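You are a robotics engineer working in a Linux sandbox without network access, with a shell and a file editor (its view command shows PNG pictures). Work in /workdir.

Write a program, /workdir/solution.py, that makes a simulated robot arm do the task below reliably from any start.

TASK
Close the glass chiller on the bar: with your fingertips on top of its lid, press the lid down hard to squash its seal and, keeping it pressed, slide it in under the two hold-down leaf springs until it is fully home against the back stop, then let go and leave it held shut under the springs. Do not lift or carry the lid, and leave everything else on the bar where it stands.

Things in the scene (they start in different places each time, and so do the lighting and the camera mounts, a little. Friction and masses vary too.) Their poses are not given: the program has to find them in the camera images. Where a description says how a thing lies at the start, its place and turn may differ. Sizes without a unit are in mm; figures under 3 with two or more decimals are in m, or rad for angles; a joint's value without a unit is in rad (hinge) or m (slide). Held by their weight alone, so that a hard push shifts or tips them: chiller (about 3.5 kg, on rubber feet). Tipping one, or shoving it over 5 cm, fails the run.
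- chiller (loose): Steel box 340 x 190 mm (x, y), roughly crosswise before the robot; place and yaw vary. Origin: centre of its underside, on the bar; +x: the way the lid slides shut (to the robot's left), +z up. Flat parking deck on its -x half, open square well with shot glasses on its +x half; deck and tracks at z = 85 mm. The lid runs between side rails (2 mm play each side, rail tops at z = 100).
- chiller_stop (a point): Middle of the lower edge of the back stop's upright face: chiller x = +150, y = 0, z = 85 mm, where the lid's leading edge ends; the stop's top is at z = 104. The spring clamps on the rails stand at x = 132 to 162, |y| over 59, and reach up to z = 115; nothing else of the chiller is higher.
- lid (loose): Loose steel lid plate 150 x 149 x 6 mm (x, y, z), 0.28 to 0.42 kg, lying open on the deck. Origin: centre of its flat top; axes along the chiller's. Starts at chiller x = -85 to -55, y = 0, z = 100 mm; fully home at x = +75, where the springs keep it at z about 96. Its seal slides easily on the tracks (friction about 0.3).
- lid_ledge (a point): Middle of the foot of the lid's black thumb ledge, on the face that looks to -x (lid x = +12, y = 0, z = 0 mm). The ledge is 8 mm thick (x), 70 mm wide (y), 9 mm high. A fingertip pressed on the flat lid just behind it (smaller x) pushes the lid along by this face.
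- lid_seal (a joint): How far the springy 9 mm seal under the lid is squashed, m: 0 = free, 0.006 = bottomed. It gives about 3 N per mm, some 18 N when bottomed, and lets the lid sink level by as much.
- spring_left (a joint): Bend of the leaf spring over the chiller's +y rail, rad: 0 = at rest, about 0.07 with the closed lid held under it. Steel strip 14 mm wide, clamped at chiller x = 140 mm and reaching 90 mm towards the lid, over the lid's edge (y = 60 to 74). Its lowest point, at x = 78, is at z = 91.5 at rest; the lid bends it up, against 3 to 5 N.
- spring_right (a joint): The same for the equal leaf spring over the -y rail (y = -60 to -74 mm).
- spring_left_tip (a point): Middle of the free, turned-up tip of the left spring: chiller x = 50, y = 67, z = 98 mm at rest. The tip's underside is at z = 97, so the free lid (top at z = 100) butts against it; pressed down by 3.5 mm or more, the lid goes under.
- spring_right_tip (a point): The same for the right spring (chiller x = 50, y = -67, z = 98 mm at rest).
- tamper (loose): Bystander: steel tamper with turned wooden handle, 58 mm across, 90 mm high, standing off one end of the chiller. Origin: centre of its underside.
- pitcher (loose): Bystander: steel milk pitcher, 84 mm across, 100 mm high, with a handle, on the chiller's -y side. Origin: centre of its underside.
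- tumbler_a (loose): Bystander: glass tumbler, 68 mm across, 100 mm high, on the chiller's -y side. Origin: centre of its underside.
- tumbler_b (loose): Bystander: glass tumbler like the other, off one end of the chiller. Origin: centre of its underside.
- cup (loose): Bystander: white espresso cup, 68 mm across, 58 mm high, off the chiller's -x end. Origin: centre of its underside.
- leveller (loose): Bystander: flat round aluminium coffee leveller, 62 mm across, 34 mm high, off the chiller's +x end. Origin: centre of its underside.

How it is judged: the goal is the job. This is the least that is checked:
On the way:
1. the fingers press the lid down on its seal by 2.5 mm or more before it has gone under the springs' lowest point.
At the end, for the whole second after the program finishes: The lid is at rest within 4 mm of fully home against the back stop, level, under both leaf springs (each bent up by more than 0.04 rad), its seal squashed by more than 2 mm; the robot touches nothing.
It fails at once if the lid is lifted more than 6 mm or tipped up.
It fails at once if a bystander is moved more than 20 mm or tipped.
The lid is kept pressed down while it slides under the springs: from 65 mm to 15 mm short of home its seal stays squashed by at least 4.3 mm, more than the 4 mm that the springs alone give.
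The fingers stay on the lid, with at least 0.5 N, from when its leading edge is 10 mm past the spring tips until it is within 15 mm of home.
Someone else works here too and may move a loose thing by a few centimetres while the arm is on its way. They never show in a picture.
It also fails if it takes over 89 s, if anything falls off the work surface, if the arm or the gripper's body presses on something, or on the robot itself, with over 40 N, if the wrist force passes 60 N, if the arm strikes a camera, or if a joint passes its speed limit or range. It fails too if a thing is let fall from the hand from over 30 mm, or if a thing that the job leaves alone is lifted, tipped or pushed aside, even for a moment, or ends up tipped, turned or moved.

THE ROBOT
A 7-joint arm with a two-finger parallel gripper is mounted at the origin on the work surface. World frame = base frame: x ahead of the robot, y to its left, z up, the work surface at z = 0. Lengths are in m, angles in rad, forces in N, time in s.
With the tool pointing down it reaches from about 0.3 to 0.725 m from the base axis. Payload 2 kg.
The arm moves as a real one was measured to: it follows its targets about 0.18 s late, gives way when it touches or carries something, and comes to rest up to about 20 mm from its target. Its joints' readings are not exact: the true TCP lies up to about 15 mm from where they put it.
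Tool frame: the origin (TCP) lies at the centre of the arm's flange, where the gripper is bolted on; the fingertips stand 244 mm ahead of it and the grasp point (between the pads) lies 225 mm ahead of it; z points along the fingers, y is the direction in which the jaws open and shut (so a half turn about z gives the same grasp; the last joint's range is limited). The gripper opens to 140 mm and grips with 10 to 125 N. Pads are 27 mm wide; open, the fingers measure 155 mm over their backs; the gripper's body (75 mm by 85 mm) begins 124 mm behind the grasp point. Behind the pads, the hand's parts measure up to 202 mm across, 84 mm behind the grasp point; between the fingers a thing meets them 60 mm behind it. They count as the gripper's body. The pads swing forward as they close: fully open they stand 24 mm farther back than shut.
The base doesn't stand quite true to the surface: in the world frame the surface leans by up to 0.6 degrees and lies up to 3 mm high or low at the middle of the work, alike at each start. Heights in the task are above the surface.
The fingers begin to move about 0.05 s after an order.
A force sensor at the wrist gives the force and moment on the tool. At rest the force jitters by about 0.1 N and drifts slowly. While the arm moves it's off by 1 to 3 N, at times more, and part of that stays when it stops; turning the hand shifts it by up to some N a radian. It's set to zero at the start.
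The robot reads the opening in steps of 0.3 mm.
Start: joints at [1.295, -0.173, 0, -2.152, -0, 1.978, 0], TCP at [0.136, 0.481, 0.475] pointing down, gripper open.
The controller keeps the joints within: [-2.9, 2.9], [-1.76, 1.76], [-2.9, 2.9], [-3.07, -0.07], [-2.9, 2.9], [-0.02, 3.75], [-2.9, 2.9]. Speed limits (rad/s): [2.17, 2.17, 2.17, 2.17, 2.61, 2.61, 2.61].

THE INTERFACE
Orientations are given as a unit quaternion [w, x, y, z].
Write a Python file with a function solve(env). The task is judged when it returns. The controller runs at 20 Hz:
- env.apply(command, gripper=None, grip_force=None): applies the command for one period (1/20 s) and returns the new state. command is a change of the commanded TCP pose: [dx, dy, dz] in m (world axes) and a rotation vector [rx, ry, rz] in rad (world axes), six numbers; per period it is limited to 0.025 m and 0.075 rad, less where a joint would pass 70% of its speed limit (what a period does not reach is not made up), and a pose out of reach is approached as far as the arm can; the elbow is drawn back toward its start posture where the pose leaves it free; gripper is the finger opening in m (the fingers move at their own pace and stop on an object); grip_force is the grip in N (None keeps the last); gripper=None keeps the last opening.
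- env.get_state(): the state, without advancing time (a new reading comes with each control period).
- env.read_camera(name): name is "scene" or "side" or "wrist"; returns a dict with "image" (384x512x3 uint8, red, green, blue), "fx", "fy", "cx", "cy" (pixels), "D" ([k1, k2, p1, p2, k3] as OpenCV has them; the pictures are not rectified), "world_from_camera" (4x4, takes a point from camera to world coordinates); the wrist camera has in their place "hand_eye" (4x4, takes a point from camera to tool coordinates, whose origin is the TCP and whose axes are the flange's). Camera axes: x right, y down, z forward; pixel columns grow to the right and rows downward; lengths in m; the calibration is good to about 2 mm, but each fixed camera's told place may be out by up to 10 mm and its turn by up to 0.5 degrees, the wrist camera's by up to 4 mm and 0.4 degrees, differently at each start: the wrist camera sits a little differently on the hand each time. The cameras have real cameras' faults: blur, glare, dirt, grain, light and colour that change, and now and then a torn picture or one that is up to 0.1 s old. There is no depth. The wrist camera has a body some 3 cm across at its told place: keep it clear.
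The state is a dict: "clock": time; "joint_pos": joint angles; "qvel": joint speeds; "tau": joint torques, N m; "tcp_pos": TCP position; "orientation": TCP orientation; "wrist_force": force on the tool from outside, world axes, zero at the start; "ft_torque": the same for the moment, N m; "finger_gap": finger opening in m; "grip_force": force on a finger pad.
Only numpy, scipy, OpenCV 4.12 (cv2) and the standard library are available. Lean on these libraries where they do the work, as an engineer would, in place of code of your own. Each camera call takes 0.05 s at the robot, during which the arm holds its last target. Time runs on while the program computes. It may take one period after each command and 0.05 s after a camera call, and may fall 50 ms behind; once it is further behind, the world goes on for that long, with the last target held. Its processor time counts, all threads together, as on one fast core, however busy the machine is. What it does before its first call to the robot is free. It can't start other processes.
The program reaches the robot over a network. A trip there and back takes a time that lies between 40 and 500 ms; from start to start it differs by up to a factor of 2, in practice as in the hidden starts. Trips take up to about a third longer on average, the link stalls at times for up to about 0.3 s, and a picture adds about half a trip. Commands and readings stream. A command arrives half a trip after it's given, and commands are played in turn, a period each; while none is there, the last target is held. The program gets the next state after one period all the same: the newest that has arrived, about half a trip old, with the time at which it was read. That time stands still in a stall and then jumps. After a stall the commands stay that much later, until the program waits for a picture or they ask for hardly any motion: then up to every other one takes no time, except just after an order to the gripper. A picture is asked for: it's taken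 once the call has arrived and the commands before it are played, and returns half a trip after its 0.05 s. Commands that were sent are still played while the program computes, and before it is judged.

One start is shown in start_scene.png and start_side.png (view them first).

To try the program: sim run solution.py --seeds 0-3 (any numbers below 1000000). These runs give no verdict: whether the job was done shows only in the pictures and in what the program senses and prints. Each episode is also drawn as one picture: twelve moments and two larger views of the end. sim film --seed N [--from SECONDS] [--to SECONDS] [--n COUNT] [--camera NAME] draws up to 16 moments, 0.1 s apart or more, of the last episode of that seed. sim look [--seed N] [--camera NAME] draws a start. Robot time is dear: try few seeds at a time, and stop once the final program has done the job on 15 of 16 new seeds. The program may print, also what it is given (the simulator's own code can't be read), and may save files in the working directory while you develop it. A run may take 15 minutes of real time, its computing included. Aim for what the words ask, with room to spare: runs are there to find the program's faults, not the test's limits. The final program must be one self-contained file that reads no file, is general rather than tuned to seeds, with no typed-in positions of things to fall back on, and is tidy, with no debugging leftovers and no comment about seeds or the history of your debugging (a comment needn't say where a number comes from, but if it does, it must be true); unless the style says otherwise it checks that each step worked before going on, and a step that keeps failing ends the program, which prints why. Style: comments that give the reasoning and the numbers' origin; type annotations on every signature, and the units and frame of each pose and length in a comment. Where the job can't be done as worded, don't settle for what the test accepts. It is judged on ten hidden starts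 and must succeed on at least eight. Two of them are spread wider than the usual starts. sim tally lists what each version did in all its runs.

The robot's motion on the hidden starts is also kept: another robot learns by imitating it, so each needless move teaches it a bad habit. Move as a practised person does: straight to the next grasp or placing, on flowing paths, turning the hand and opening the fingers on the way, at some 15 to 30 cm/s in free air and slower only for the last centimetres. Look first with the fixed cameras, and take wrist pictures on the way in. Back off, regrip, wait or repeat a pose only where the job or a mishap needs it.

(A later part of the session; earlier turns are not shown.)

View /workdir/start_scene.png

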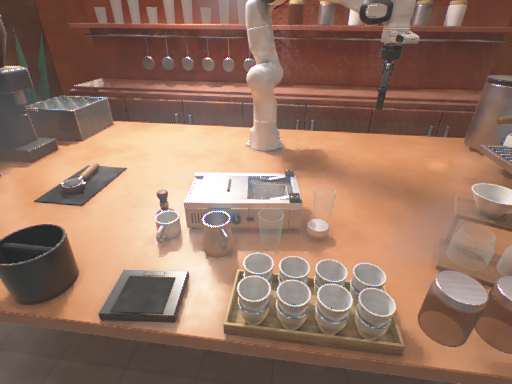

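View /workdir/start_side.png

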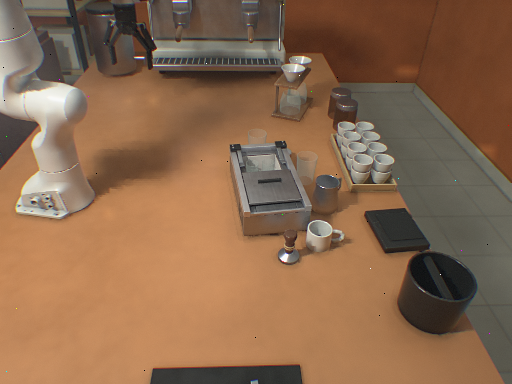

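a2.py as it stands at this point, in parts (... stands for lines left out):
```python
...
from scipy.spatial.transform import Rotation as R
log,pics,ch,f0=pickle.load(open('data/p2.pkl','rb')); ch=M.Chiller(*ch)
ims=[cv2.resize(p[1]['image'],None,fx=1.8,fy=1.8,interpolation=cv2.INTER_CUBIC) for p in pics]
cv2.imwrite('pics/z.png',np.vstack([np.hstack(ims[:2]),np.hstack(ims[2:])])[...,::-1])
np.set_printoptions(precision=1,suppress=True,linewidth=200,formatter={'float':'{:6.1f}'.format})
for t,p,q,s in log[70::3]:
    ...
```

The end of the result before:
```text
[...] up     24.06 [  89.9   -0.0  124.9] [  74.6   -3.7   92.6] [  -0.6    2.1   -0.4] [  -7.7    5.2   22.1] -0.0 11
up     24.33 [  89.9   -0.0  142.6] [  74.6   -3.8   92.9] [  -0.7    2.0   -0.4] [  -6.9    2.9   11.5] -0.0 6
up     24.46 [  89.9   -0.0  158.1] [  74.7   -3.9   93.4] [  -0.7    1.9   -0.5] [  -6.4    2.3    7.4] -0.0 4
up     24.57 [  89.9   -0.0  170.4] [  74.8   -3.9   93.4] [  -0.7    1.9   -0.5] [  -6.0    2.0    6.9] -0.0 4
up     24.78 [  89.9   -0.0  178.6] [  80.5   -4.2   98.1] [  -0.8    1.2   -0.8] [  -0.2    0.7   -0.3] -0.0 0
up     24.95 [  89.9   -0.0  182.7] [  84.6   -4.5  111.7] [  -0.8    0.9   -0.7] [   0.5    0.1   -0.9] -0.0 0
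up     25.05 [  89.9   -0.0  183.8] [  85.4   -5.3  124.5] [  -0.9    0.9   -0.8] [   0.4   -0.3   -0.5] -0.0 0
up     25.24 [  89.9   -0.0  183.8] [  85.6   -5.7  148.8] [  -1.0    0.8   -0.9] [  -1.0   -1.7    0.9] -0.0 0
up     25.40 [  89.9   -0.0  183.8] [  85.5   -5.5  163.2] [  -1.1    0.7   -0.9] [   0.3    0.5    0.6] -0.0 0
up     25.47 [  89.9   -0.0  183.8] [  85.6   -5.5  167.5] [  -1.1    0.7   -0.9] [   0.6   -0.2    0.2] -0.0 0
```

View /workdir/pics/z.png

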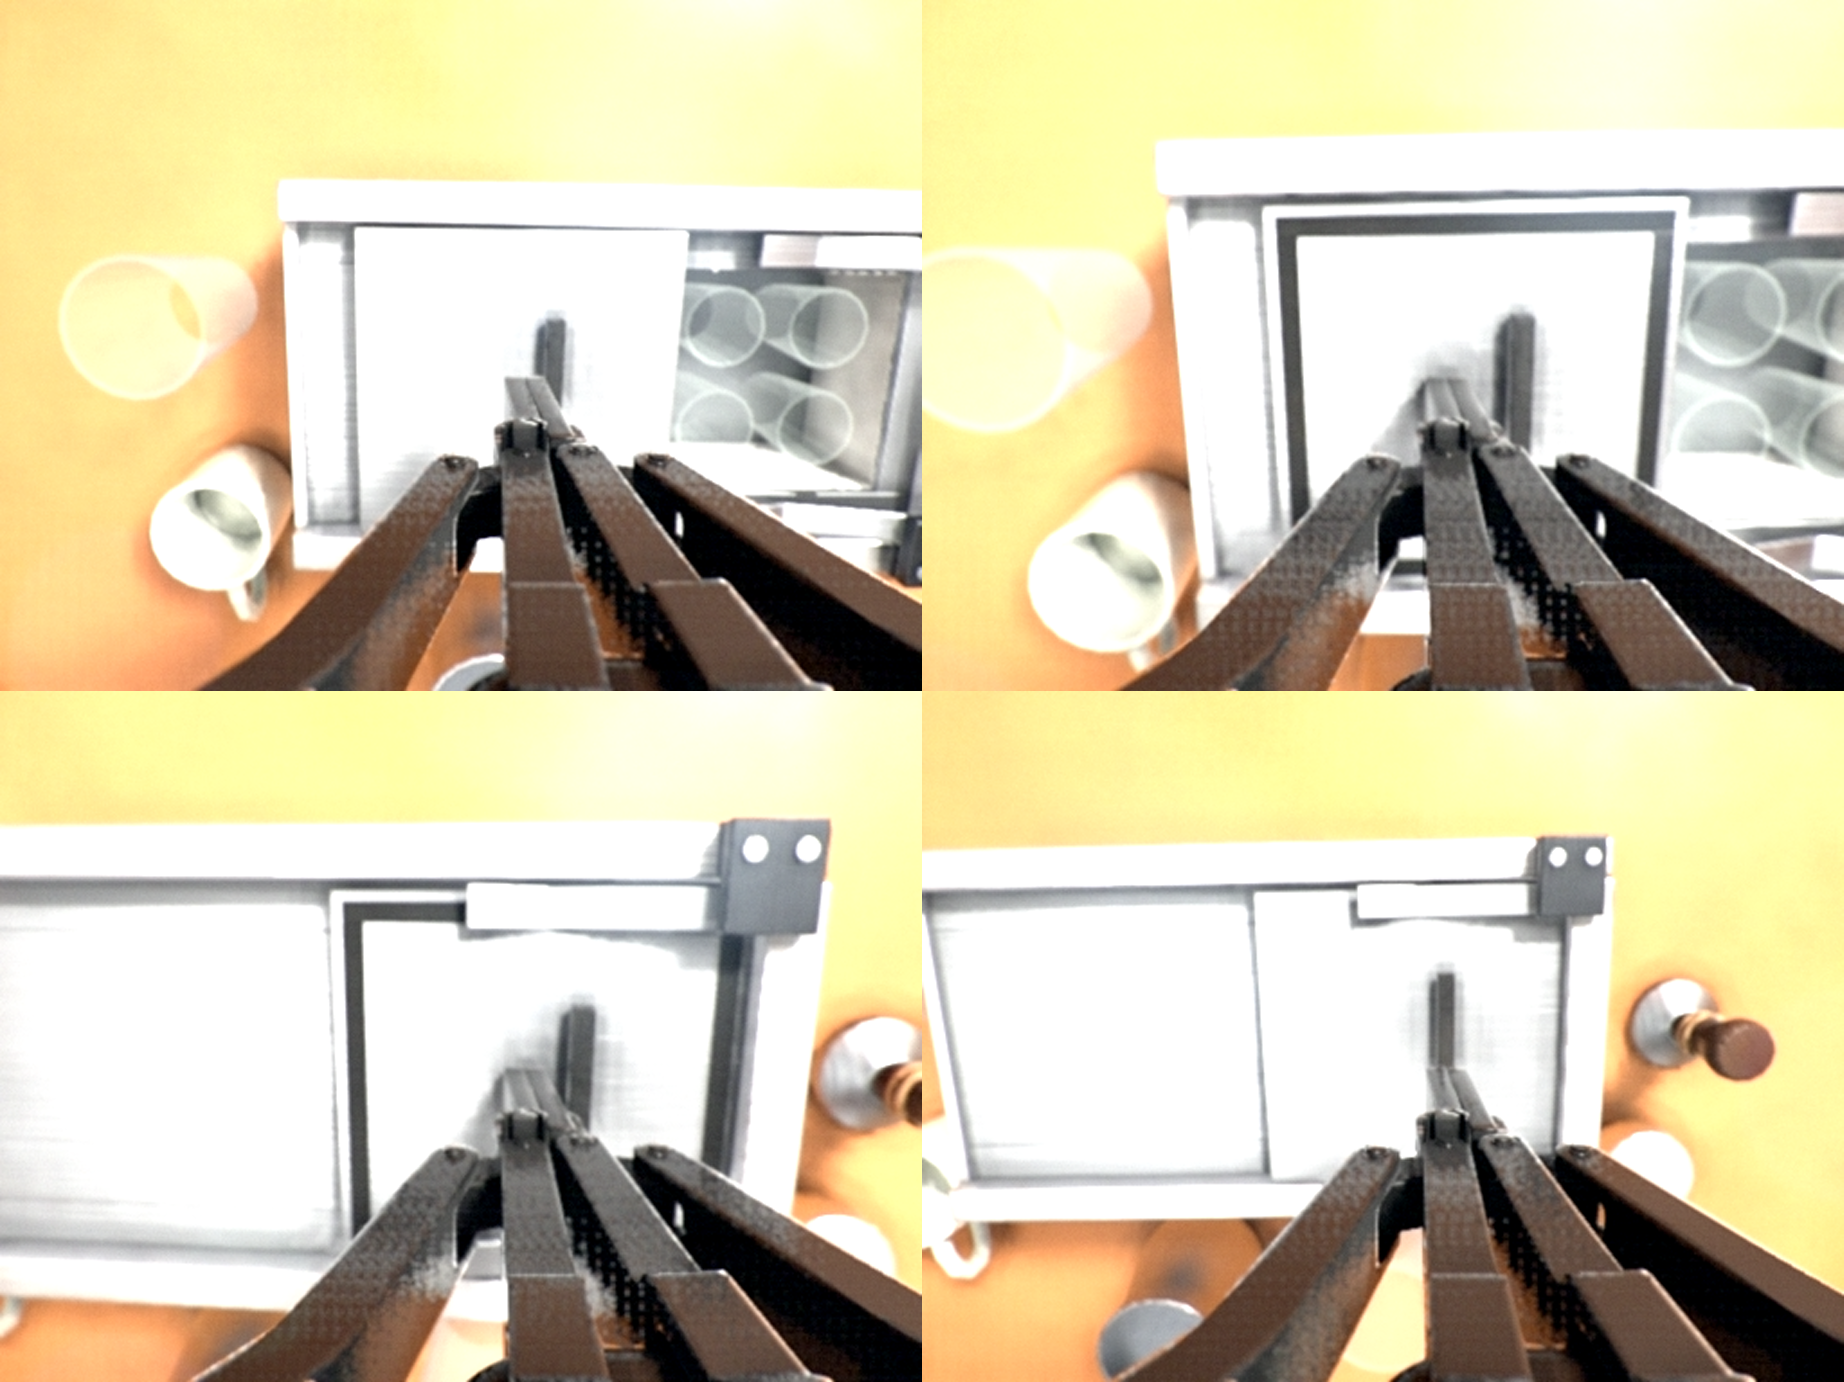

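```bash
cd /workdir; cat > solution.py <<'E'
"""Close the glass chiller: press its lid down with shut fingertips and slide it home.

1. The fixed cameras find the chiller by matching its outline.
2. The hand travels to just above the lid, shutting and turning on the way. A wrist picture
   there removes the arm's and the fixed cameras' errors and shows if the chiller was moved.
3. The fingertips come down behind the thumb ledge, bottom the seal and slide the lid until
   the back stop is felt.
4. The hand lets go and rises; a wrist picture confirms that the lid is home.

The arm is soft and its answer to a command is read up to 0.8 s later. So forces are made by
planned offsets of the target, which force feedback only trims.

Units are m, rad, N and s. Frames: "world" is the robot's base frame (as the joint readings
have it); "tool", "chiller" and "lid" are as the task describes them.
"""
from __future__ import annotations

from dataclasses import dataclass, replace
from typing import Any

import cv2
import numpy as np
from scipy.integrate import cumulative_trapezoid
from scipy.interpolate import BPoly
from scipy.optimize import least_squares
from scipy.spatial.transform import Rotation

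cv2.setNumThreads(1)  # the time of all threads counts, so more of them gain nothing

Array = np.ndarray
UP = np.array([0.0, 0.0, 1.0])
PERIOD = 0.05  # s per command

# ---- Geometry from the task description (m; chiller frame unless said otherwise) ----
HALF_LENGTH, HALF_WIDTH = 0.170, 0.095
RAIL_Z = 0.100  # also the free lid's top
RAIL_INNER_Y = 0.0765  # half the lid's width plus its play
STOP_X, STOP_Z = 0.150, 0.104
CLAMP_X, CLAMP_INNER_Y = (0.132, 0.162), 0.059
LID_HALF = 0.075
LID_HOME_X = 0.075
LID_HELD_SINK = 0.004  # how far the springs alone press the lid down
LEDGE_X, LEDGE_HALF_WIDTH, LEDGE_HEIGHT = (0.012, 0.020), 0.035, 0.009  # lid frame
TIP = np.array([0.0, 0.0, 0.244])  # between the fingertips, tool frame
TIP_HALF = 0.0075  # half the shut fingers' thickness: (155 - 140) / 2 mm
PAD_HALF = 0.0135  # half the pads' width
MID_REACH = (0.3 + 0.725) / 2  # from the base axis

# ---- Geometry estimated from pictures (m) ----
CLAMP_Z = 0.112  # chiller frame: the black block's top, under its screw heads
END_Z = 0.090  # chiller frame: the low lip at the -x end
# The shut hand's outline in the wrist picture, with a few mm to spare: (y, z) in the tool
# frame, on the plane of the pads' side that faces the camera.
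HAND_OUTLINE = np.array([
    (0.013, 0.250), (-0.011, 0.250), (-0.014, 0.187), (-0.034, 0.168), (-0.054, 0.100),
    (-0.060, 0.060), (0.068, 0.060), (0.056, 0.100), (0.034, 0.166), (0.020, 0.187)])

# ---- Vision ----
PIECE = 0.030  # m; edges are matched in straight pieces of this length
LID_WEIGHT = 2.0  # the lid has few pieces, and they tell the chiller's two ends apart
MIN_MATCH = 0.65  # share of the visible pieces that must lie on an edge in the picture

# ---- Motion ----
TRAVEL_SPEED = 0.28  # m/s in free air
LIFT_SPEED = 0.18  # m/s
TOUCH_SPEED = 0.07  # m/s for the last centimetres down to the lid
SLIDE_SPEED = 0.09  # m/s
SEAT_SPEED = 0.025  # m/s against the stop: 0.8 s of delay then adds only some 7 N
HOVER = 0.055  # m, fingertips over the lid: 40 mm clear of the clamps, the highest things here
# Fingertips' place along the lid's x, m. The 9 mm gap to the ledge allows for landing errors;
# the tips carry the lid by friction, and the ledge catches them if they slip.
PRESS_X = LEDGE_X[0] - TIP_HALF - 0.009

# ---- Forces ----
PRESS_FORCE = 24.0  # N; the seal bottoms at 18 N, and the reading may be 3 N off
PRESSED_FORCE = 17.0  # N; even if read 3 N high, more than the 13 N that squash it 4.3 mm
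PRESS_DEPTH = 0.045  # m of target below the lid's top; measured to give about PRESS_FORCE
SLIDE_LEAD = 0.030  # m; the target's measured lead over fingertips that slide under the springs
SEAT_EXTRA = 3.0  # N over the sliding force that shows the stop has been met
MAX_PUSH = 32.0  # N along the slide; with the press, well below the wrist's 60 N
MAX_FORCE = 48.0  # N in all
# Trim gains, m/s per N. With the arm's measured 0.7 N/mm (down) and 0.4 N/mm (sideways) they
# close the loops at about 0.5/s, slow enough for the delay.
PRESS_GAIN, SIDE_GAIN = 0.0007, 0.0012

HOME_TOLERANCE = 0.003  # m; the task's 4 mm less about a pixel
TRIES = 3


class StepFailed(Exception):
    """A step did not work; the message says why."""


@dataclass(frozen=True)
class Chiller:
    """Where the chiller and its lid are."""

    x: float  # origin in the world frame, m
    y: float
    z: float
    yaw: float  # heading of the chiller's +x about world z, rad
    lid_x: float  # lid origin along the chiller's x, m
    lid_sink: float = 0.0  # lid top below the rail tops, m

    @property
    def axes(self) -> Array:
        """The chiller's x, y and z as rows, in the world frame."""
        c, s = np.cos(self.yaw), np.sin(self.yaw)
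        return np.array([[c, s, 0.0], [-s, c, 0.0], [0.0, 0.0, 1.0]])

    @property
    def press_point(self) -> Array:
        """Where the fingertips meet the lid (world frame, m)."""
        return self.to_world((self.lid_x + PRESS_X, 0.0, RAIL_Z - self.lid_sink))

    @property
    def hand(self) -> Rotation:
        """Tool orientation in the world frame: pointing down, jaws along the slide.

        The wrist camera then looks past the fingers at the whole lid, the shut tips meet the
        ledge with their broad side, and the last joint stays near the middle of its range.
        """
        return Rotation.from_euler("ZX", (self.yaw - np.pi / 2, np.pi))

    def to_world(self, points: Array | tuple[float, ...]) -> Array:
        """Chiller frame to world frame, m."""
        return np.asarray(points) @ self.axes + (self.x, self.y, self.z)

    def from_world(self, points: Array) -> Array:
        """World frame to chiller frame, m."""
        return (points - (self.x, self.y, self.z)) @ self.axes.T


# ======================================= Vision =======================================

E
python3 - <<'E'
v=open('/workdir/vis.py').read()
i=v.index('@dataclass(frozen=True)\nclass Outline')
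v=v[i:].replace("\nLID_WEIGHT = 2.0\n","").replace("-0.0135","-PAD_HALF").replace("(-0.075, 0.075), 0.090)","(-LID_HALF, LID_HALF), END_Z)").replace("(-0.035, 0.035), side, RAIL_Z + LEDGE_HEIGHT, True)","(-LEDGE_HALF_WIDTH, LEDGE_HALF_WIDTH), side,\n                   RAIL_Z + LEDGE_HEIGHT, on_lid=True)")
open('/workdir/solution.py','a').write(v)
E
cat >> solution.py <<'E'


def find_with_fixed_cameras(env: Any) -> Chiller:
    """Find the chiller anywhere in reach ahead of the robot, to a centimetre or two."""
    # Middle of the search: crosswise before the robot, the lid half way through its stated range.
    middle = Chiller(MID_REACH, 0.0, 0.0, np.pi / 2, -0.070)
    for _ in range(TRIES):
        fits = []
        for name in ("side", "scene"):
            shot = env.read_camera(name)
            view = View(shot, shot["world_from_camera"])
            rough, score = search(view, middle, reach=0.28, turn=0.85, lid_range=(-0.095, -0.045), cell=0.005)
            chiller, match = refine(view, rough, pixel=0.003, z_spread=0.001)
            if match >= MIN_MATCH:
                fits.append((score, chiller))
        if fits:
            # The cameras' errors are independent, so average the fits that agree with the best.
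            best = max(fits, key=lambda fit: fit[0])[1]
            agreeing = [(c.x, c.y, c.z, c.yaw, c.lid_x) for _, c in fits
                        if np.hypot(c.x - best.x, c.y - best.y) < 0.05 and abs(c.yaw - best.yaw) < 0.1]
            return Chiller(*np.mean(agreeing, axis=0))
    raise StepFailed("the fixed cameras do not show the chiller")


def find_with_wrist_camera(arm: Arm, expected: Chiller) -> Chiller:
    """Find the chiller near where it is expected, allowing for a shove of some centimetres."""
    lid_range = (max(expected.lid_x - 0.045, LID_HALF - HALF_LENGTH), min(expected.lid_x + 0.045, LID_HOME_X))
    for _ in range(TRIES):  # a picture may be torn
        view = arm.wrist_view()
        rough, _ = search(view, expected, reach=0.08, turn=0.3, lid_range=lid_range, cell=0.004)
        chiller, match = refine(view, rough, pixel=0.0012, z_spread=0.015)
        if match >= MIN_MATCH:
            return chiller
    raise StepFailed("the wrist camera does not show the chiller where it should be")


# ======================================= Motion =======================================

class Arm:
    """The robot, commanded by where its fingertips should be."""

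    def __init__(self, env: Any) -> None:
        self.env = env
        self.state = env.get_state()
        self.target = self.tip  # commanded fingertip position, world frame, m
        self.target_hand = self.hand  # commanded tool orientation, world frame
        self.force_zero = np.zeros(3)
        self.opening: float | None = None  # finger order still to be sent, m

    @property
    def hand(self) -> Rotation:
        """Measured tool orientation, world frame."""
        return Rotation.from_quat(self.state["orientation"], scalar_first=True)

    @property
    def tip(self) -> Array:
        """Measured fingertip position, world frame, m."""
        return self.state["tcp_pos"] + self.hand.apply(TIP)

    @property
    def force(self) -> Array:
        """Force on the tool from outside, world axes, N."""
        return self.state["wrist_force"] - self.force_zero

    def zero_force(self) -> None:
        """Remove the offset that moving and turning left in the sensor; call at rest in free air."""
        self.force_zero = np.array(self.state["wrist_force"])

    def step(self, target: Array, hand: Rotation | None = None) -> None:
        """Command a fingertip position (world frame, m) and tool orientation for one period."""
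        hand = self.target_hand if hand is None else hand
        shift = (target - hand.apply(TIP)) - (self.target - self.target_hand.apply(TIP))
        turn = (hand * self.target_hand.inv()).as_rotvec()
        self.state = self.env.apply(np.r_[shift, turn], gripper=self.opening)
        self.target, self.target_hand, self.opening = target, hand, None

    def glide(self, points: list[Array], speed: float, hand: Rotation | None = None,
              ramp: float = 0.4, max_force: float = np.inf) -> None:
        """Follow the Bezier curve from the target through control `points` (world frame, m).

        The speed (m/s) rises and falls smoothly over `ramp` (s), and the hand turns to `hand`
        on the way. A force over `max_force` (N) ends the move as a failure.
        """
        curve = BPoly(np.array([self.target, *points])[:, None], (0.0, 1.0))
        fine = np.linspace(0.0, 1.0, 200)
        length = cumulative_trapezoid(np.linalg.norm(curve(fine, 1), axis=1) + 1e-9, fine, initial=0.0)
        first = self.target_hand
        turn = np.zeros(3) if hand is None else (hand * first.inv()).as_rotvec()
        cruise = max(length[-1] / speed, np.linalg.norm(turn) / 1.0, ramp)  # turning at 1 rad/s at most
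        times = np.linspace(0.0, cruise + ramp, int(np.ceil((cruise + ramp) / PERIOD)) + 1)
        pace = np.sin(np.pi / 2 * np.minimum(np.minimum(times, times[::-1]) / ramp, 1.0)) ** 2
        progress = cumulative_trapezoid(pace)
        for share in progress / progress[-1]:
            self.step(curve(np.interp(share * length[-1], length, fine)),
                      Rotation.from_rotvec(share * turn) * first)
            if np.linalg.norm(self.force) > max_force:
                raise StepFailed(f"the hand met {np.linalg.norm(self.force):.0f} N on its way")

    def wrist_view(self) -> View:
        """A wrist picture, taken once the commands given so far are played."""
        shot = self.env.read_camera("wrist")
        self.state = self.env.get_state()
        world_from_tool = np.eye(4)
        world_from_tool[:3, :3], world_from_tool[:3, 3] = self.hand.as_matrix(), self.state["tcp_pos"]
        return View(shot, world_from_tool @ shot["hand_eye"])


# ====================================== The job ======================================

def approach(arm: Arm, chiller: Chiller) -> Chiller:
    """Travel to just above the lid and return the chiller as the wrist camera sees it there."""
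    arm.opening = 0.0
    hover = chiller.press_point + HOVER * UP
    # Level at first and ending downwards: the path flows into the descent, and the lagging arm
    # has little sideways motion left when the picture is taken.
    above = np.r_[hover[:2], max(arm.target[2], hover[2])]
    arm.glide([above, above, hover], TRAVEL_SPEED, chiller.hand, ramp=0.7, max_force=15.0)
    chiller = find_with_wrist_camera(arm, chiller)
    if arm.state["finger_gap"] > 0.005:
        raise StepFailed("the fingers did not shut")
    return chiller


def press(arm: Arm, chiller: Chiller) -> None:
    """Come down behind the ledge and squash the seal."""
    arm.zero_force()
    point = chiller.press_point
    # The repeated control points finish the sideways correction well above the ledge.
    above = point + 0.8 * HOVER * UP
    arm.glide([above, above, above, point - PRESS_DEPTH * UP], TOUCH_SPEED, chiller.hand, max_force=MAX_FORCE)
    waited = 0.0
    while arm.force[2] < PRESSED_FORCE:
        if waited > 3.0:
            raise StepFailed(f"the press reached only {arm.force[2]:.0f} N")
        # Until the delay has passed, the readings do not yet show the whole press.
        arm.step(arm.target - (waited > 0.6) * 0.015 * PERIOD * UP)
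        waited += PERIOD
    # Tips on top of the ledge would stand 9 mm higher than on the lid, which sinks 6 mm.
    if chiller.from_world(arm.tip)[2] > RAIL_Z + 0.001:
        raise StepFailed("the fingertips are not down on the flat of the lid")


def slide(arm: Arm, chiller: Chiller) -> None:
    """Keep the lid pressed and push it along the rails until the back stop is felt."""
    home = chiller.from_world(arm.tip)[0] + LID_HOME_X - chiller.lid_x  # of the tips, chiller x, m
    clocks, places, sliding_forces = [], [], []  # s; chiller x, m; N
    speed = 0.0
    for _ in range(int(10.0 / PERIOD)):
        force = chiller.axes @ arm.force
        push, place = -force[0], chiller.from_world(arm.tip)[0]
        if push > MAX_PUSH or np.linalg.norm(force) > MAX_FORCE:
            raise StepFailed(f"the lid jams {1000 * (home - place):.0f} mm short of home")
        if not clocks or arm.state["clock"] > clocks[-1]:  # a stalled link repeats its last reading
            clocks.append(arm.state["clock"])
            places.append(place)
            moving = place - np.interp(clocks[-1] - 0.2, clocks, places) > 0.0015
            # The lid also sticks for a moment as it lifts the springs, but that is 75 mm from home.
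            if place > home - 0.045 and moving:
                sliding_forces.append(push)
            elif place > home - 0.045 and sliding_forces and push > np.median(sliding_forces) + SEAT_EXTRA:
                return
        # Brake in time for the tips to meet the stop at SEAT_SPEED; wait if the press is lost.
        to_go = max(home + SLIDE_LEAD - chiller.from_world(arm.target)[0], 0.0)
        wanted = min(SLIDE_SPEED, np.sqrt(SEAT_SPEED ** 2 + 2 * 0.15 * to_go))  # braking at 0.15 m/s^2
        wanted *= force[2] > PRESSED_FORCE - 2.0
        speed = min(wanted, speed + 0.4 * PERIOD)  # speeding up at 0.4 m/s^2
        # Sideways the hand yields, so that the rails guide the lid without binding.
        velocity = np.array([speed, SIDE_GAIN * force[1], PRESS_GAIN * (force[2] - PRESS_FORCE)])
        arm.step(arm.target + PERIOD * velocity @ chiller.axes)
    raise StepFailed("the back stop was not felt")


def let_go(arm: Arm, chiller: Chiller) -> None:
    """Take the push off, then the press, and rise straight up to the hover height."""
    # The target first returns to under the fingertips. Lifted while still pushing, they would
    # spring forward and drag at the ledge.
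    under = np.r_[arm.tip[:2], arm.target[2]]
    clear = np.r_[arm.tip[:2], chiller.z + RAIL_Z + HOVER + 0.015]  # the arm stops 5 to 15 mm low
    arm.glide([under, under, clear], LIFT_SPEED)


def close_chiller(arm: Arm) -> None:
    """Do the job, trying again from above the lid if it is not home."""
    chiller = approach(arm, find_with_fixed_cameras(arm.env))
    for _ in range(TRIES):
        lid_x = chiller.lid_x
        try:
            press(arm, chiller)
            start = arm.tip
            try:
                slide(arm, chiller)
            finally:
                lid_x = min(lid_x + (arm.tip - start) @ chiller.axes[0], LID_HOME_X)
        except StepFailed as failure:
            print(f"Letting go: {failure}.")
        let_go(arm, chiller)
        held = lid_x > 0.0  # the leading edge is then at the springs' lowest point or past it
        chiller = find_with_wrist_camera(arm, replace(chiller, lid_x=lid_x, lid_sink=held * LID_HELD_SINK))
        short = LID_HOME_X - chiller.lid_x
        if short < HOME_TOLERANCE:
            print(f"The lid is shut, seen {1000 * abs(short):.1f} mm from home.")
            return
        print(f"The lid is {1000 * short:.0f} mm short of home.")
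    raise StepFailed(f"the lid is still not home after {TRIES} tries")


def solve(env: Any) -> None:
    """Close the chiller, or print why it could not be done."""
    try:
        close_chiller(Arm(env))
    except StepFailed as failure:
        print(f"Stopped: {failure}.")
E
python3 - <<'E'
s=open('/workdir/solution.py').read()
a=s.index('def refine('); b=s.index('def find_with_fixed')
r=s[a:b].replace('blur','pixel').replace('tuple[Chiller, float, float]','tuple[Chiller, float]').replace('return start, 0.0, 0.0','return start, 0.0').replace('return chiller, body, lid','return chiller, min(body, lid)').replace("Also returns the shares of the body's and of the lid's visible pieces that found an edge.","Also returns the share of visible pieces on an edge, for the body or the lid, whichever is less.")
open('/workdir/solution.py','w').write(s[:a]+r+s[b:])
E
cat > wrap.py <<'E'


import pickle as _pk, time as _tm, sys as _sys
_solve=solve
def solve(env):
    L={'steps':[],'pics':[],'fits':[]}; g=globals(); ph=['']
    def tag(n):
        f=g[n]
        def w(*a,**k):
            ph[0]=n; return f(*a,**k)
        g[n]=w
    for n in ('approach','press','slide','let_go'): tag(n)
    st=Arm.step
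    def step(self,*a,**k):
        st(self,*a,**k); L['steps'].append((ph[0],self.target.copy(),self.tip,self.force,self.state))
    Arm.step=step
    rf=refine
    def ref(view,*a,**k):
        c,m=rf(view,*a,**k); L['fits'].append((tuple(vars(c).values()),m)); return c,m
    g['refine']=ref
    vi=View.__init__
    def init(self,shot,T):
        L['pics'].append((shot,T,env.get_state())); vi(self,shot,T)
    View.__init__=init
    try: _solve(env)
    finally:
        n='data/r_%d.pkl'%int(_tm.time()*1000); _pk.dump(L,open(n,'wb')); print(n)
E
cat > go.sh <<'E'
cat solution.py wrap.py > logged.py; sim run logged.py --seeds $1 | tee out.txt
python3 - <<'P'
import re,os
for s,f in re.findall(r'seed (\d+): .*?(data/r_\d+.pkl)',open('out.txt').read(),re.S): os.rename(f,f'data/s{s}.pkl')
P
E
cat > an.py <<'E'
import sys,pickle,cv2,numpy as np,solution as M,dev
np.set_printoptions(linewidth=200,formatter={'float':'{:6.1f}'.format})
ims=[]
for s in [a for a in sys.argv[1:] if a!='-v']:
    L=pickle.load(open(f'data/s{s}.pkl','rb')); print('== seed',s)
    for (c,m),(shot,T,st) in zip(L['fits'],L['pics']):
        print('  fit t=%.2f'%st['clock'],np.array(c[:3])*1e3,'yaw %.1f lid %.1f match %.2f'%(np.degrees(c[3]),c[4]*1e3,m))
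    W=[(M.Chiller(*c),p) for (c,m),p in zip(L['fits'],L['pics']) if 'hand_eye' in p[0]]
    for c,p in (W[0],W[-1]): ims.append(dev.draw(M,M.View(*p[:2]),c,None,1))
    ch=W[0][0]; S=L['steps']
    if '-v' in sys.argv:
        for t,p,q,f,st in [x for x in S if x[0]!='approach'][::2]: print(f"{t:7s}{st['clock']:6.2f}",ch.from_world(p)*1e3,ch.from_world(q)*1e3,ch.axes@f)
    sl=[x for x in S if x[0]=='slide']; lg=[x for x in S if x[0]=='let_go']
    if sl:
        P=np.array([ch.from_world(x[2]) for x in sl+lg])*1e3; F=np.array([ch.axes@x[3] for x in sl+lg]); n=len(sl)
        u=(P[:n,0]-P[0,0]>5)
        print('  land lid-x %.1f y %.1f z %.1f | travel-need %.1f | Fz %.1f..%.1f z %.1f..%.1f | push max %.1f end %.1f | |Fy| %.1f | drift in letgo %.1f..%.1f | t %s'%(P[0,0]-ch.lid_x*1e3,P[0,1],P[0,2],P[n-1,0]-P[0,0]-75+ch.lid_x*1e3,F[:n][u,2].min(),F[:n,2].max(),P[:n][u,2].min(),P[:n][u,2].max(),-F[:,0].min(),-F[n-1,0],abs(F[:,1]).max(),(P[n:,0]-P[n,0]).min(),(P[n:,0]-P[n,0]).max(),[round(sum(x[0]==k for x in S)*.05,2) for k in ('approach','press','slide','let_go')]))
dev.sheet(ims,4,'pics/z.png')
E
bash go.sh 1-3; python3 an.py 1 -v;  python3 an.py 1 2 3
```

View /workdir/pics/z.png

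```text
seed 1: ran (24.41 s, 0.84 s of it while the program computed)
  peaks (forces smoothed over 0.04 s; joint_speed as a share of its limit): {'wrist_N': 32.88, 'joint_speed': 0.29}
  printed:
    The lid is 23 mm short of home.
    The lid is shut, seen 1.6 mm from home.
    data/r_1799221339396.pkl
seed 2: ran (25.73 s, 0.63 s of it while the program computed)
  peaks (forces smoothed over 0.04 s; joint_speed as a share of its limit): {'wrist_N': 38.96, 'joint_speed': 0.28}
  printed:
    The lid is 5 mm short of home.
    The lid is shut, seen 0.9 mm from home.
    data/r_1799221339311.pkl
seed 3: ran (26.2 s, 0.65 s of it while the program computed)
  peaks (forces smoothed over 0.04 s; joint_speed as a share of its limit): {'wrist_N': 31.38, 'joint_speed': 0.35}
  printed:
    The lid is 3 mm short of home.
    The lid is shut, seen 2.1 mm from home.
    data/r_1799221347159.pkl
seed 1 drawn, picture: /workdir/pics/film_6_1.png
seed 2 drawn, picture: /workdir/pics/film_6_2.png
seed 3 drawn, picture: /workdir/pics/film_6_3.png
3 run
== seed 1
  fit t=0.60 [ 546.4   17.4   -0.2] yaw 115.7 lid -75.4 match 0.95
  fit t=1.61 [ 559.5   27.3   -0.3] yaw 115.6 lid -72.9 match 0.88
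  fit t=6.22 [ 548.6   17.7   -4.1] yaw 115.9 lid -74.9 match 0.89
  fit t=14.78 [ 540.1   37.8    5.0] yaw 115.8 lid 51.9 match 0.69
  fit t=22.69 [ 543.5   34.7    9.6] yaw 115.8 lid 73.4 match 0.97
press    6.35 [ -76.4   -5.6  158.7] [ -76.2    0.1  153.3] [  -0.2    0.3   -0.4]
press    6.44 [ -76.6   -5.3  157.7] [ -76.3    0.1  153.3] [  -0.1    0.1   -0.3]
press    6.54 [ -77.2   -4.0  154.5] [ -76.2    0.0  153.3] [  -0.1    0.1   -0.3]
press    6.64 [ -78.3   -2.0  149.1] [ -76.1   -0.0  153.3] [  -0.2    0.1   -0.3]
press    6.80 [ -79.0   -0.6  142.4] [ -76.0   -0.0  153.3] [  -0.2    0.0   -0.4]
press    6.91 [ -79.2   -0.2  135.4] [ -76.0   -0.0  153.3] [  -0.2    0.0   -0.2]
press    7.01 [ -79.3   -0.1  128.4] [ -76.0   -0.0  153.3] [  -0.3    0.0   -0.2]
press    7.11 [ -79.3   -0.0  121.4] [ -76.0   -0.0  153.3] [   0.0   -0.0   -0.0]
press    7.22 [ -79.3   -0.0  114.4] [ -75.7   -0.3  153.0] [  -0.1   -0.1   -0.4]
press    7.32 [ -79.3   -0.0  107.4] [ -75.7   -0.7  152.6] [  -0.3    0.3   -0.1]
press    7.36 [ -79.4   -0.0  100.4] [ -75.9   -0.8  152.5] [  -0.0    0.5    0.0]
press    7.39 [ -79.4   -0.0   93.5] [ -76.1   -0.9  152.4] [  -0.5    0.3   -0.2]
press    7.49 [ -79.4   -0.0   86.5] [ -77.3   -0.8  151.1] [  -0.5   -0.1    0.7]
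press    7.58 [ -79.4   -0.0   79.5] [ -78.3    0.1  147.7] [  -0.2    0.3    0.3]
press    7.63 [ -79.4   -0.0   72.5] [ -78.6    0.8  144.9] [  -0.4    0.6    0.1]
press    7.73 [ -79.4   -0.0   65.5] [ -79.0    1.8  138.1] [  -0.7    0.8    0.9]
press    8.00 [ -79.4   -0.0   59.7] [ -78.8    2.3  117.7] [   0.3    0.3    0.2]
press    8.10 [ -79.4   -0.0   56.2] [ -78.9    2.4  110.5] [   0.2    0.4    0.1]
press    8.20 [ -79.4    0.0   55.1] [ -79.1    2.4  103.6] [   1.0   -0.1    1.4]
press    8.32 [ -79.4    0.0   55.0] [ -79.1    2.4  100.8] [   1.4    3.3   10.5]
press    8.42 [ -79.4    0.0   55.0] [ -79.1    2.3  100.3] [   1.3    3.5   12.1]
press    8.51 [ -79.4    0.0   55.0] [ -79.1    2.3   99.1] [   1.5    4.5   14.9]
press    8.57 [ -79.4    0.0   55.0] [ -79.1    2.3   98.1] [   1.7    5.0   17.4]
slide    8.68 [ -76.4    0.6   54.6] [ -79.2    1.8   97.8] [   2.2    6.7   22.3]
slide    8.81 [ -69.4    1.4   54.5] [ -79.6    0.7   97.6] [   2.5    7.0   26.2]
slide    8.91 [ -60.4    2.3   54.7] [ -79.7    0.4   97.6] [   2.8    8.0   27.4]
slide    9.01 [ -51.4    3.3   55.0] [ -79.7    0.4   97.6] [   2.6    8.0   27.5]
slide    9.11 [ -42.4    4.2   55.2] [ -79.7    0.4   97.6] [   2.2    8.0   27.6]
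slide    9.21 [ -33.4    5.2   55.5] [ -79.7    0.4   97.6] [   2.2    8.1   27.9]
slide    9.31 [ -24.4    6.2   55.8] [ -79.7    0.4   97.6] [   2.2    8.1   27.7]
slide    9.41 [ -15.4    7.2   56.0] [ -79.6    0.4   97.5] [   1.6    8.3   28.0]
slide    9.52 [  -6.4    8.2   56.3] [ -79.4    0.4   97.5] [  -0.2    8.3   28.1]
slide    9.62 [   2.6    9.1   56.6] [ -79.0    0.3   97.5] [  -2.7    8.4   27.8]
slide    9.69 [  11.6   10.1   56.8] [ -78.7    0.3   97.5] [  -5.0    7.6   27.2]
slide    9.79 [  20.6   11.1   57.1] [ -78.2    0.1   97.5] [  -8.0    8.2   26.7]
slide    9.90 [  29.6   12.0   57.2] [ -77.2   -0.0   97.6] [  -9.7    7.9   25.8]
slide   10.00 [  38.6   12.9   57.3] [ -72.8   -0.1   97.5] [  -9.5    6.8   25.6]
slide   10.10 [  47.6   13.7   57.5] [ -64.7   -0.2   97.5] [  -9.7    6.0   25.4]
slide   10.13 [  56.6   14.5   57.6] [ -61.5   -0.3   97.5] [  -9.5    6.4   25.7]
slide   10.23 [  65.6   15.3   57.8] [ -51.5   -0.4   97.4] [  -8.9    6.4   26.5]
slide   10.33 [  74.6   16.0   57.9] [ -41.2   -0.5   97.3] [  -9.6    5.7   24.8]
slide   10.50 [  83.4   16.7   58.0] [ -25.5   -0.7   97.2] [  -8.5    4.9   24.1]
slide   10.60 [  90.6   17.3   58.0] [ -17.7   -0.9   97.1] [  -8.8    4.2   24.1]
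slide   10.70 [  96.3   17.9   58.0] [  -9.5   -1.0   97.1] [ -10.2    5.3   23.7]
slide   10.80 [ 100.3   18.5   57.9] [  -4.9   -1.1   97.0] [ -11.2    4.9   23.1]
slide   10.92 [ 103.0   19.1   57.9] [  -0.2   -1.2   97.0] [ -13.6    3.9   23.3]
slide   11.02 [ 105.5   19.6   57.8] [   4.6   -1.3   97.0] [ -14.1    4.8   23.3]
slide   11.12 [ 108.0   20.2   57.8] [  12.4   -1.4   97.0] [ -14.6    3.9   22.9]
slide   11.22 [ 110.5   20.7   57.7] [  22.0   -1.6   96.9] [ -13.6    3.7   22.9]
slide   11.28 [ 113.0   21.1   57.6] [  27.9   -1.7   96.9] [ -13.4    3.1   22.6]
slide   11.38 [ 115.5   21.5   57.5] [  37.9   -1.8   96.8] [ -13.4    3.0   22.9]
slide   11.47 [ 118.0   21.8   57.4] [  46.8   -1.9   96.7] [ -13.5    2.8   21.4]
slide   11.61 [ 120.5   22.2   57.2] [  56.1   -2.0   96.6] [ -12.1    3.1   21.9]
slide   11.71 [ 123.0   22.6   57.1] [  60.8   -2.1   96.6] [ -12.6    2.4   21.9]
slide   11.77 [ 125.5   22.8   56.9] [  62.8   -2.1   96.6] [ -12.0    1.8   22.3]
slide   11.87 [ 128.0   23.1   56.8] [  65.6   -2.1   96.6] [ -11.8    2.1   22.5]
slide   11.96 [ 130.5   23.3   56.7] [  67.9   -2.1   96.6] [ -12.4    1.3   22.4]
slide   12.06 [ 133.0   23.4   56.6] [  70.4   -2.1   96.5] [ -12.1    1.2   22.1]
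slide   12.16 [ 135.5   23.6   56.4] [  72.9   -2.1   96.5] [ -12.0    1.1   21.8]
slide   12.27 [ 138.0   23.7   56.3] [  73.9   -2.2   96.5] [ -13.9    1.2   21.6]
slide   12.37 [ 140.5   23.9   56.1] [  73.9   -2.2   96.5] [ -15.1    1.5   21.8]
let_go  12.50 [ 141.5   23.9   56.1] [  74.1   -2.2   96.6] [ -16.2    1.5   22.1]
let_go  12.60 [ 138.9   22.9   56.1] [  74.1   -2.2   96.6] [ -17.1    1.4   22.0]
let_go  12.72 [ 130.7   19.7   56.1] [  74.3   -2.2   96.6] [ -18.3    1.6   22.0]
let_go  12.82 [ 116.9   14.4   56.4] [  74.4   -2.2   96.6] [ -19.2    1.4   21.6]
let_go  12.88 [ 100.5    8.1   58.2] [  74.4   -2.2   96.6] [ -19.8    1.3   21.4]
let_go  12.97 [  85.8    2.4   65.9] [  74.7   -2.3   96.6] [ -20.8    1.3   21.5]
let_go  13.07 [  78.1   -0.6   81.5] [  75.1   -2.3   96.6] [ -20.8    1.3   21.7]
let_go  13.18 [  75.5   -1.6   99.1] [  76.6   -2.4   96.6] [ -21.1    1.3   21.8]
let_go  13.28 [  74.5   -2.0  116.8] [  78.6   -2.5   96.6] [ -20.7    0.7   21.5]
let_go  13.40 [  74.1   -2.1  134.7] [  79.7   -2.6   96.6] [ -20.6    1.5   21.8]
let_go  13.50 [  74.0   -2.2  151.4] [  79.5   -2.5   96.6] [ -16.8    0.9   22.0]
let_go  13.57 [  74.0   -2.2  163.5] [  79.1   -2.5   96.6] [ -13.2    0.5   21.4]
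let_go  13.66 [  74.0   -2.2  169.0] [  78.6   -2.7   96.8] [  -7.6    2.3   20.9]
let_go  13.76 [  74.0   -2.2  170.0] [  78.1   -2.8   96.9] [  -3.0    2.2   17.6]
press   14.98 [  73.9   -2.2  169.6] [  72.5   -4.9  166.1] [   0.1    0.1    0.0]
press   15.08 [  73.4   -2.1  167.5] [  72.5   -4.9  166.1] [  -0.0    0.2   -0.1]
press   15.18 [  72.4   -1.9  163.0] [  72.5   -4.9  166.1] [   0.1    0.2   -0.1]
press   15.28 [  71.0   -1.6  156.7] [  72.5   -4.9  166.1] [   0.2    0.3   -0.2]
press   15.38 [  69.9   -1.4  149.9] [  72.5   -4.9  166.1] [  -0.1    0.2   -0.1]
press   15.43 [  69.4   -1.3  143.0] [  72.5   -4.9  166.1] [  -0.0    0.2    0.0]
press   15.53 [  69.3   -1.3  136.0] [  72.5   -4.9  166.1] [   0.0    0.2   -0.2]
press   15.63 [  69.3   -1.3  129.1] [  72.5   -4.9  166.1] [  -0.0    0.2   -0.3]
press   15.78 [  69.2   -1.3  122.2] [  72.3   -4.8  166.1] [   0.2    0.1   -0.4]
press   15.87 [  69.2   -1.3  115.3] [  71.8   -4.4  165.4] [  -0.0    0.6    0.2]
press   15.88 [  69.2   -1.3  108.4] [  71.7   -4.3  165.2] [   0.1    0.3    0.3]
press   15.98 [  69.2   -1.3  101.5] [  71.2   -2.4  162.1] [  -0.3    0.3    0.4]
press   16.08 [  69.2   -1.3   94.5] [  70.5   -0.2  157.0] [  -0.6    1.1   -0.5]
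press   16.25 [  69.2   -1.3   87.6] [  69.4    0.6  145.2] [   0.5    0.2   -0.7]
press   16.35 [  69.2   -1.3   80.7] [  69.2    0.6  137.6] [   0.0    0.8   -0.0]
press   16.45 [  69.2   -1.3   73.8] [  69.2    0.6  130.2] [   0.4   -0.0   -0.3]
press   16.55 [  69.2   -1.3   67.3] [  69.2    0.6  123.2] [  -0.1    0.4   -0.7]
press   16.64 [  69.2   -1.3   62.6] [  69.2    0.6  116.9] [  -0.4    0.1    0.2]
press   16.74 [  69.2   -1.3   60.5] [  69.2    0.6  110.1] [   0.8   -0.2    0.2]
press   16.83 [  69.2   -1.3   60.1] [  69.2    0.6  103.9] [   0.3   -0.4   -0.9]
press   16.93 [  69.2   -1.3   60.1] [  69.1    0.6   97.4] [   0.7    2.1    7.7]
press   17.07 [  69.2   -1.3   60.1] [  69.1    0.6   96.9] [   0.9    3.6    9.5]
press   17.18 [  69.2   -1.3   60.1] [  69.1    0.6   96.7] [   1.5    4.6   13.7]
press   17.25 [  69.2   -1.3   60.1] [  69.1    0.6   96.6] [   1.8    5.8   16.8]
slide   17.34 [  70.2   -0.9   59.9] [  69.1    0.6   96.5] [   2.0    7.2   20.3]
slide   17.44 [  75.2    0.0   59.8] [  69.1    0.6   96.4] [   2.5    8.4   24.3]
slide   17.59 [  83.7    1.0   59.8] [  69.1    0.6   96.4] [   2.7    8.7   25.8]
slide   17.69 [  92.7    2.1   60.0] [  69.2    0.6   96.4] [   2.9    8.7   25.8]
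slide   17.77 [ 101.7    3.1   60.1] [  69.2    0.6   96.4] [   2.8    8.8   25.8]
slide   17.87 [ 109.6    4.2   60.2] [  69.2    0.6   96.4] [   2.8    8.6   25.9]
slide   17.97 [ 115.8    5.2   60.3] [  69.2    0.6   96.4] [   2.9    8.6   25.9]
slide   18.07 [ 120.5    6.2   60.5] [  69.2    0.6   96.4] [   2.8    8.5   26.1]
slide   18.17 [ 123.4    7.2   60.6] [  69.4    0.6   96.4] [   0.4    8.7   26.2]
slide   18.27 [ 125.9    8.2   60.8] [  69.7    0.6   96.3] [  -3.6    8.4   25.7]
slide   18.37 [ 128.4    9.2   60.9] [  70.1    0.6   96.3] [  -7.3    8.3   25.0]
slide   18.43 [ 130.9   10.2   60.9] [  70.3    0.6   96.3] [  -9.0    8.1   24.7]
slide   18.53 [ 133.4   11.2   61.0] [  70.6    0.5   96.3] [ -11.6    8.1   24.5]
slide   18.62 [ 135.9   12.1   61.0] [  70.9    0.5   96.4] [ -13.7    7.6   23.4]
slide   18.73 [ 138.4   13.0   60.9] [  71.2    0.4   96.4] [ -15.8    7.2   23.2]
slide   18.82 [ 140.9   13.9   60.9] [  71.4    0.4   96.4] [ -16.7    6.6   22.6]
slide   18.88 [ 143.4   14.6   60.8] [  71.5    0.4   96.4] [ -17.2    6.5   22.6]
slide   18.98 [ 145.9   15.4   60.7] [  71.7    0.3   96.4] [ -17.5    6.2   21.9]
slide   19.19 [ 148.4   16.2   60.5] [  72.7    0.1   96.5] [ -19.4    5.7   21.3]
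slide   19.29 [ 151.0   16.8   60.3] [  74.2   -0.2   96.5] [ -19.5    4.7   20.6]
slide   19.39 [ 153.5   17.3   60.1] [  76.3   -0.7   96.5] [ -20.1    4.5   20.7]
slide   19.49 [ 156.0   17.9   59.9] [  79.0   -1.2   96.5] [ -19.3    4.3   20.9]
slide   19.58 [ 158.5   18.4   59.6] [  81.6   -1.7   96.5] [ -19.2    3.9   20.6]
slide   19.68 [ 161.0   18.8   59.4] [  84.8   -2.2   96.5] [ -18.8    4.3   20.7]
slide   19.77 [ 163.5   19.3   59.2] [  87.4   -2.6   96.4] [ -23.1    3.1   19.4]
slide   19.77 [ 166.0   19.6   58.8] [  87.4   -2.6   96.4] [ -23.1    3.1   19.4]
slide   19.81 [ 168.5   20.0   58.5] [  87.3   -2.6   96.4] [ -20.6    3.1   20.8]
slide   19.91 [ 171.0   20.4   58.3] [  87.4   -2.5   96.5] [ -21.6    2.9   20.1]
slide   20.16 [ 173.5   20.7   58.0] [  87.6   -2.6   96.5] [ -23.7    2.7   20.2]
let_go  20.23 [ 172.6   20.5   58.0] [  87.6   -2.6   96.5] [ -24.4    2.5   20.0]
let_go  20.32 [ 167.5   19.1   58.0] [  87.7   -2.6   96.5] [ -25.6    2.5   19.8]
let_go  20.43 [ 156.5   16.1   58.1] [  88.1   -2.6   96.5] [ -25.1    1.8   19.6]
let_go  20.58 [ 140.9   11.9   58.4] [  92.8   -3.2   96.5] [ -24.5    2.6   20.5]
let_go  20.68 [ 124.1    7.3   59.9] [  96.7   -3.6   96.4] [ -23.6    2.2   21.1]
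let_go  20.73 [ 108.0    3.0   64.7] [  98.5   -3.7   96.4] [ -23.1    1.6   20.7]
let_go  20.83 [  96.2   -0.2   76.7] [ 101.2   -4.0   96.4] [ -23.6    1.6   20.9]
let_go  20.94 [  90.9   -1.7   93.2] [ 103.1   -4.1   96.4] [ -23.7    1.4   20.6]
let_go  21.04 [  88.8   -2.2  110.5] [ 104.4   -4.2   96.4] [ -23.4    1.2   20.9]
let_go  21.14 [  88.0   -2.5  127.9] [ 104.8   -4.2   96.4] [ -22.7    1.3   20.9]
let_go  21.29 [  87.7   -2.5  145.3] [ 104.2   -4.1   96.4] [ -14.7    0.5   21.9]
let_go  21.38 [  87.6   -2.6  161.5] [ 103.8   -4.2   96.5] [ -10.1    1.6   21.1]
let_go  21.40 [  87.6   -2.6  173.0] [ 103.7   -4.2   96.5] [  -9.1    2.1   21.1]
let_go  21.50 [  87.6   -2.6  178.2] [ 103.2   -4.3   96.6] [  -3.2    3.2   19.8]
let_go  21.60 [  87.6   -2.6  179.1] [ 102.6   -4.3   96.8] [   0.8    2.5   14.7]
  land lid-x -4.2 y 2.2 z 97.8 | travel-need 16.8 | Fz 19.4..28.1 z 96.3..97.5 | push max 26.0 end 23.7 | |Fy| 8.8 | drift in letgo 0.0..30.7 | t [3.35, 4.7, 6.7, 2.85]
== seed 1
  fit t=0.60 [ 546.4   17.4   -0.2] yaw 115.7 lid -75.4 match 0.95
  fit t=1.61 [ 559.5   27.3   -0.3] yaw 115.6 lid -72.9 match 0.88
  fit t=6.22 [ 548.6   17.7   -4.1] yaw 115.9 lid -74.9 match 0.89
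  fit t=14.78 [ 540.1   37.8    5.0] yaw 115.8 lid 51.9 match 0.69
  fit t=22.69 [ 543.5   34.7    9.6] yaw 115.8 lid 73.4 match 0.97
  land lid-x -4.2 y 2.2 z 97.8 | travel-need 16.8 | Fz 19.4..28.1 z 96.3..97.5 | push max 26.0 end 23.7 | |Fy| 8.8 | drift in letgo 0.0..30.7 | t [3.35, 4.7, 6.7, 2.85]
== seed 2
  fit t=0.61 [ 530.8  -49.4    0.1] yaw 66.7 lid -67.0 match 0.97
  fit t=1.81 [ 529.3  -48.8   -0.2] yaw 66.8 lid -64.5 match 0.90
  fit t=6.33 [ 507.6 -101.5   -3.6] yaw 64.7 lid -26.8 match 0.75
  fit t=15.48 [ 522.6  -64.1    2.9] yaw 66.3 lid 70.2 match 0.89
  fit t=24.11 [ 530.7  -48.5    3.9] yaw 66.8 lid 74.1 match 0.78
  land lid-x -6.8 y -0.4 z 96.9 | travel-need 52.5 | Fz 19.6..29.3 z 96.5..96.9 | push max 28.8 end 26.8 | |Fy| 8.8 | drift in letgo -0.8..31.0 | t [3.35, 4.8, 8.0, 2.8]
== seed 3
  fit t=0.56 [ 569.8 -133.9   -0.4] yaw 94.6 lid -78.5 match 1.00
  fit t=1.49 [ 574.6 -125.2   -0.1] yaw 95.0 lid -83.9 match 0.92
  fit t=6.47 [ 567.5 -189.1   -2.0] yaw 94.2 lid -34.1 match 0.74
  fit t=16.40 [ 562.6 -136.3    3.9] yaw 94.5 lid 71.6 match 0.93
  fit t=24.58 [ 562.2 -114.6    6.7] yaw 94.1 lid 72.9 match 0.90
  land lid-x -0.9 y -1.9 z 96.7 | travel-need 62.0 | Fz 20.2..26.5 z 95.3..96.5 | push max 22.7 end 22.1 | |Fy| 8.3 | drift in letgo 0.0..33.9 | t [3.8, 4.75, 8.4, 2.8]
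```

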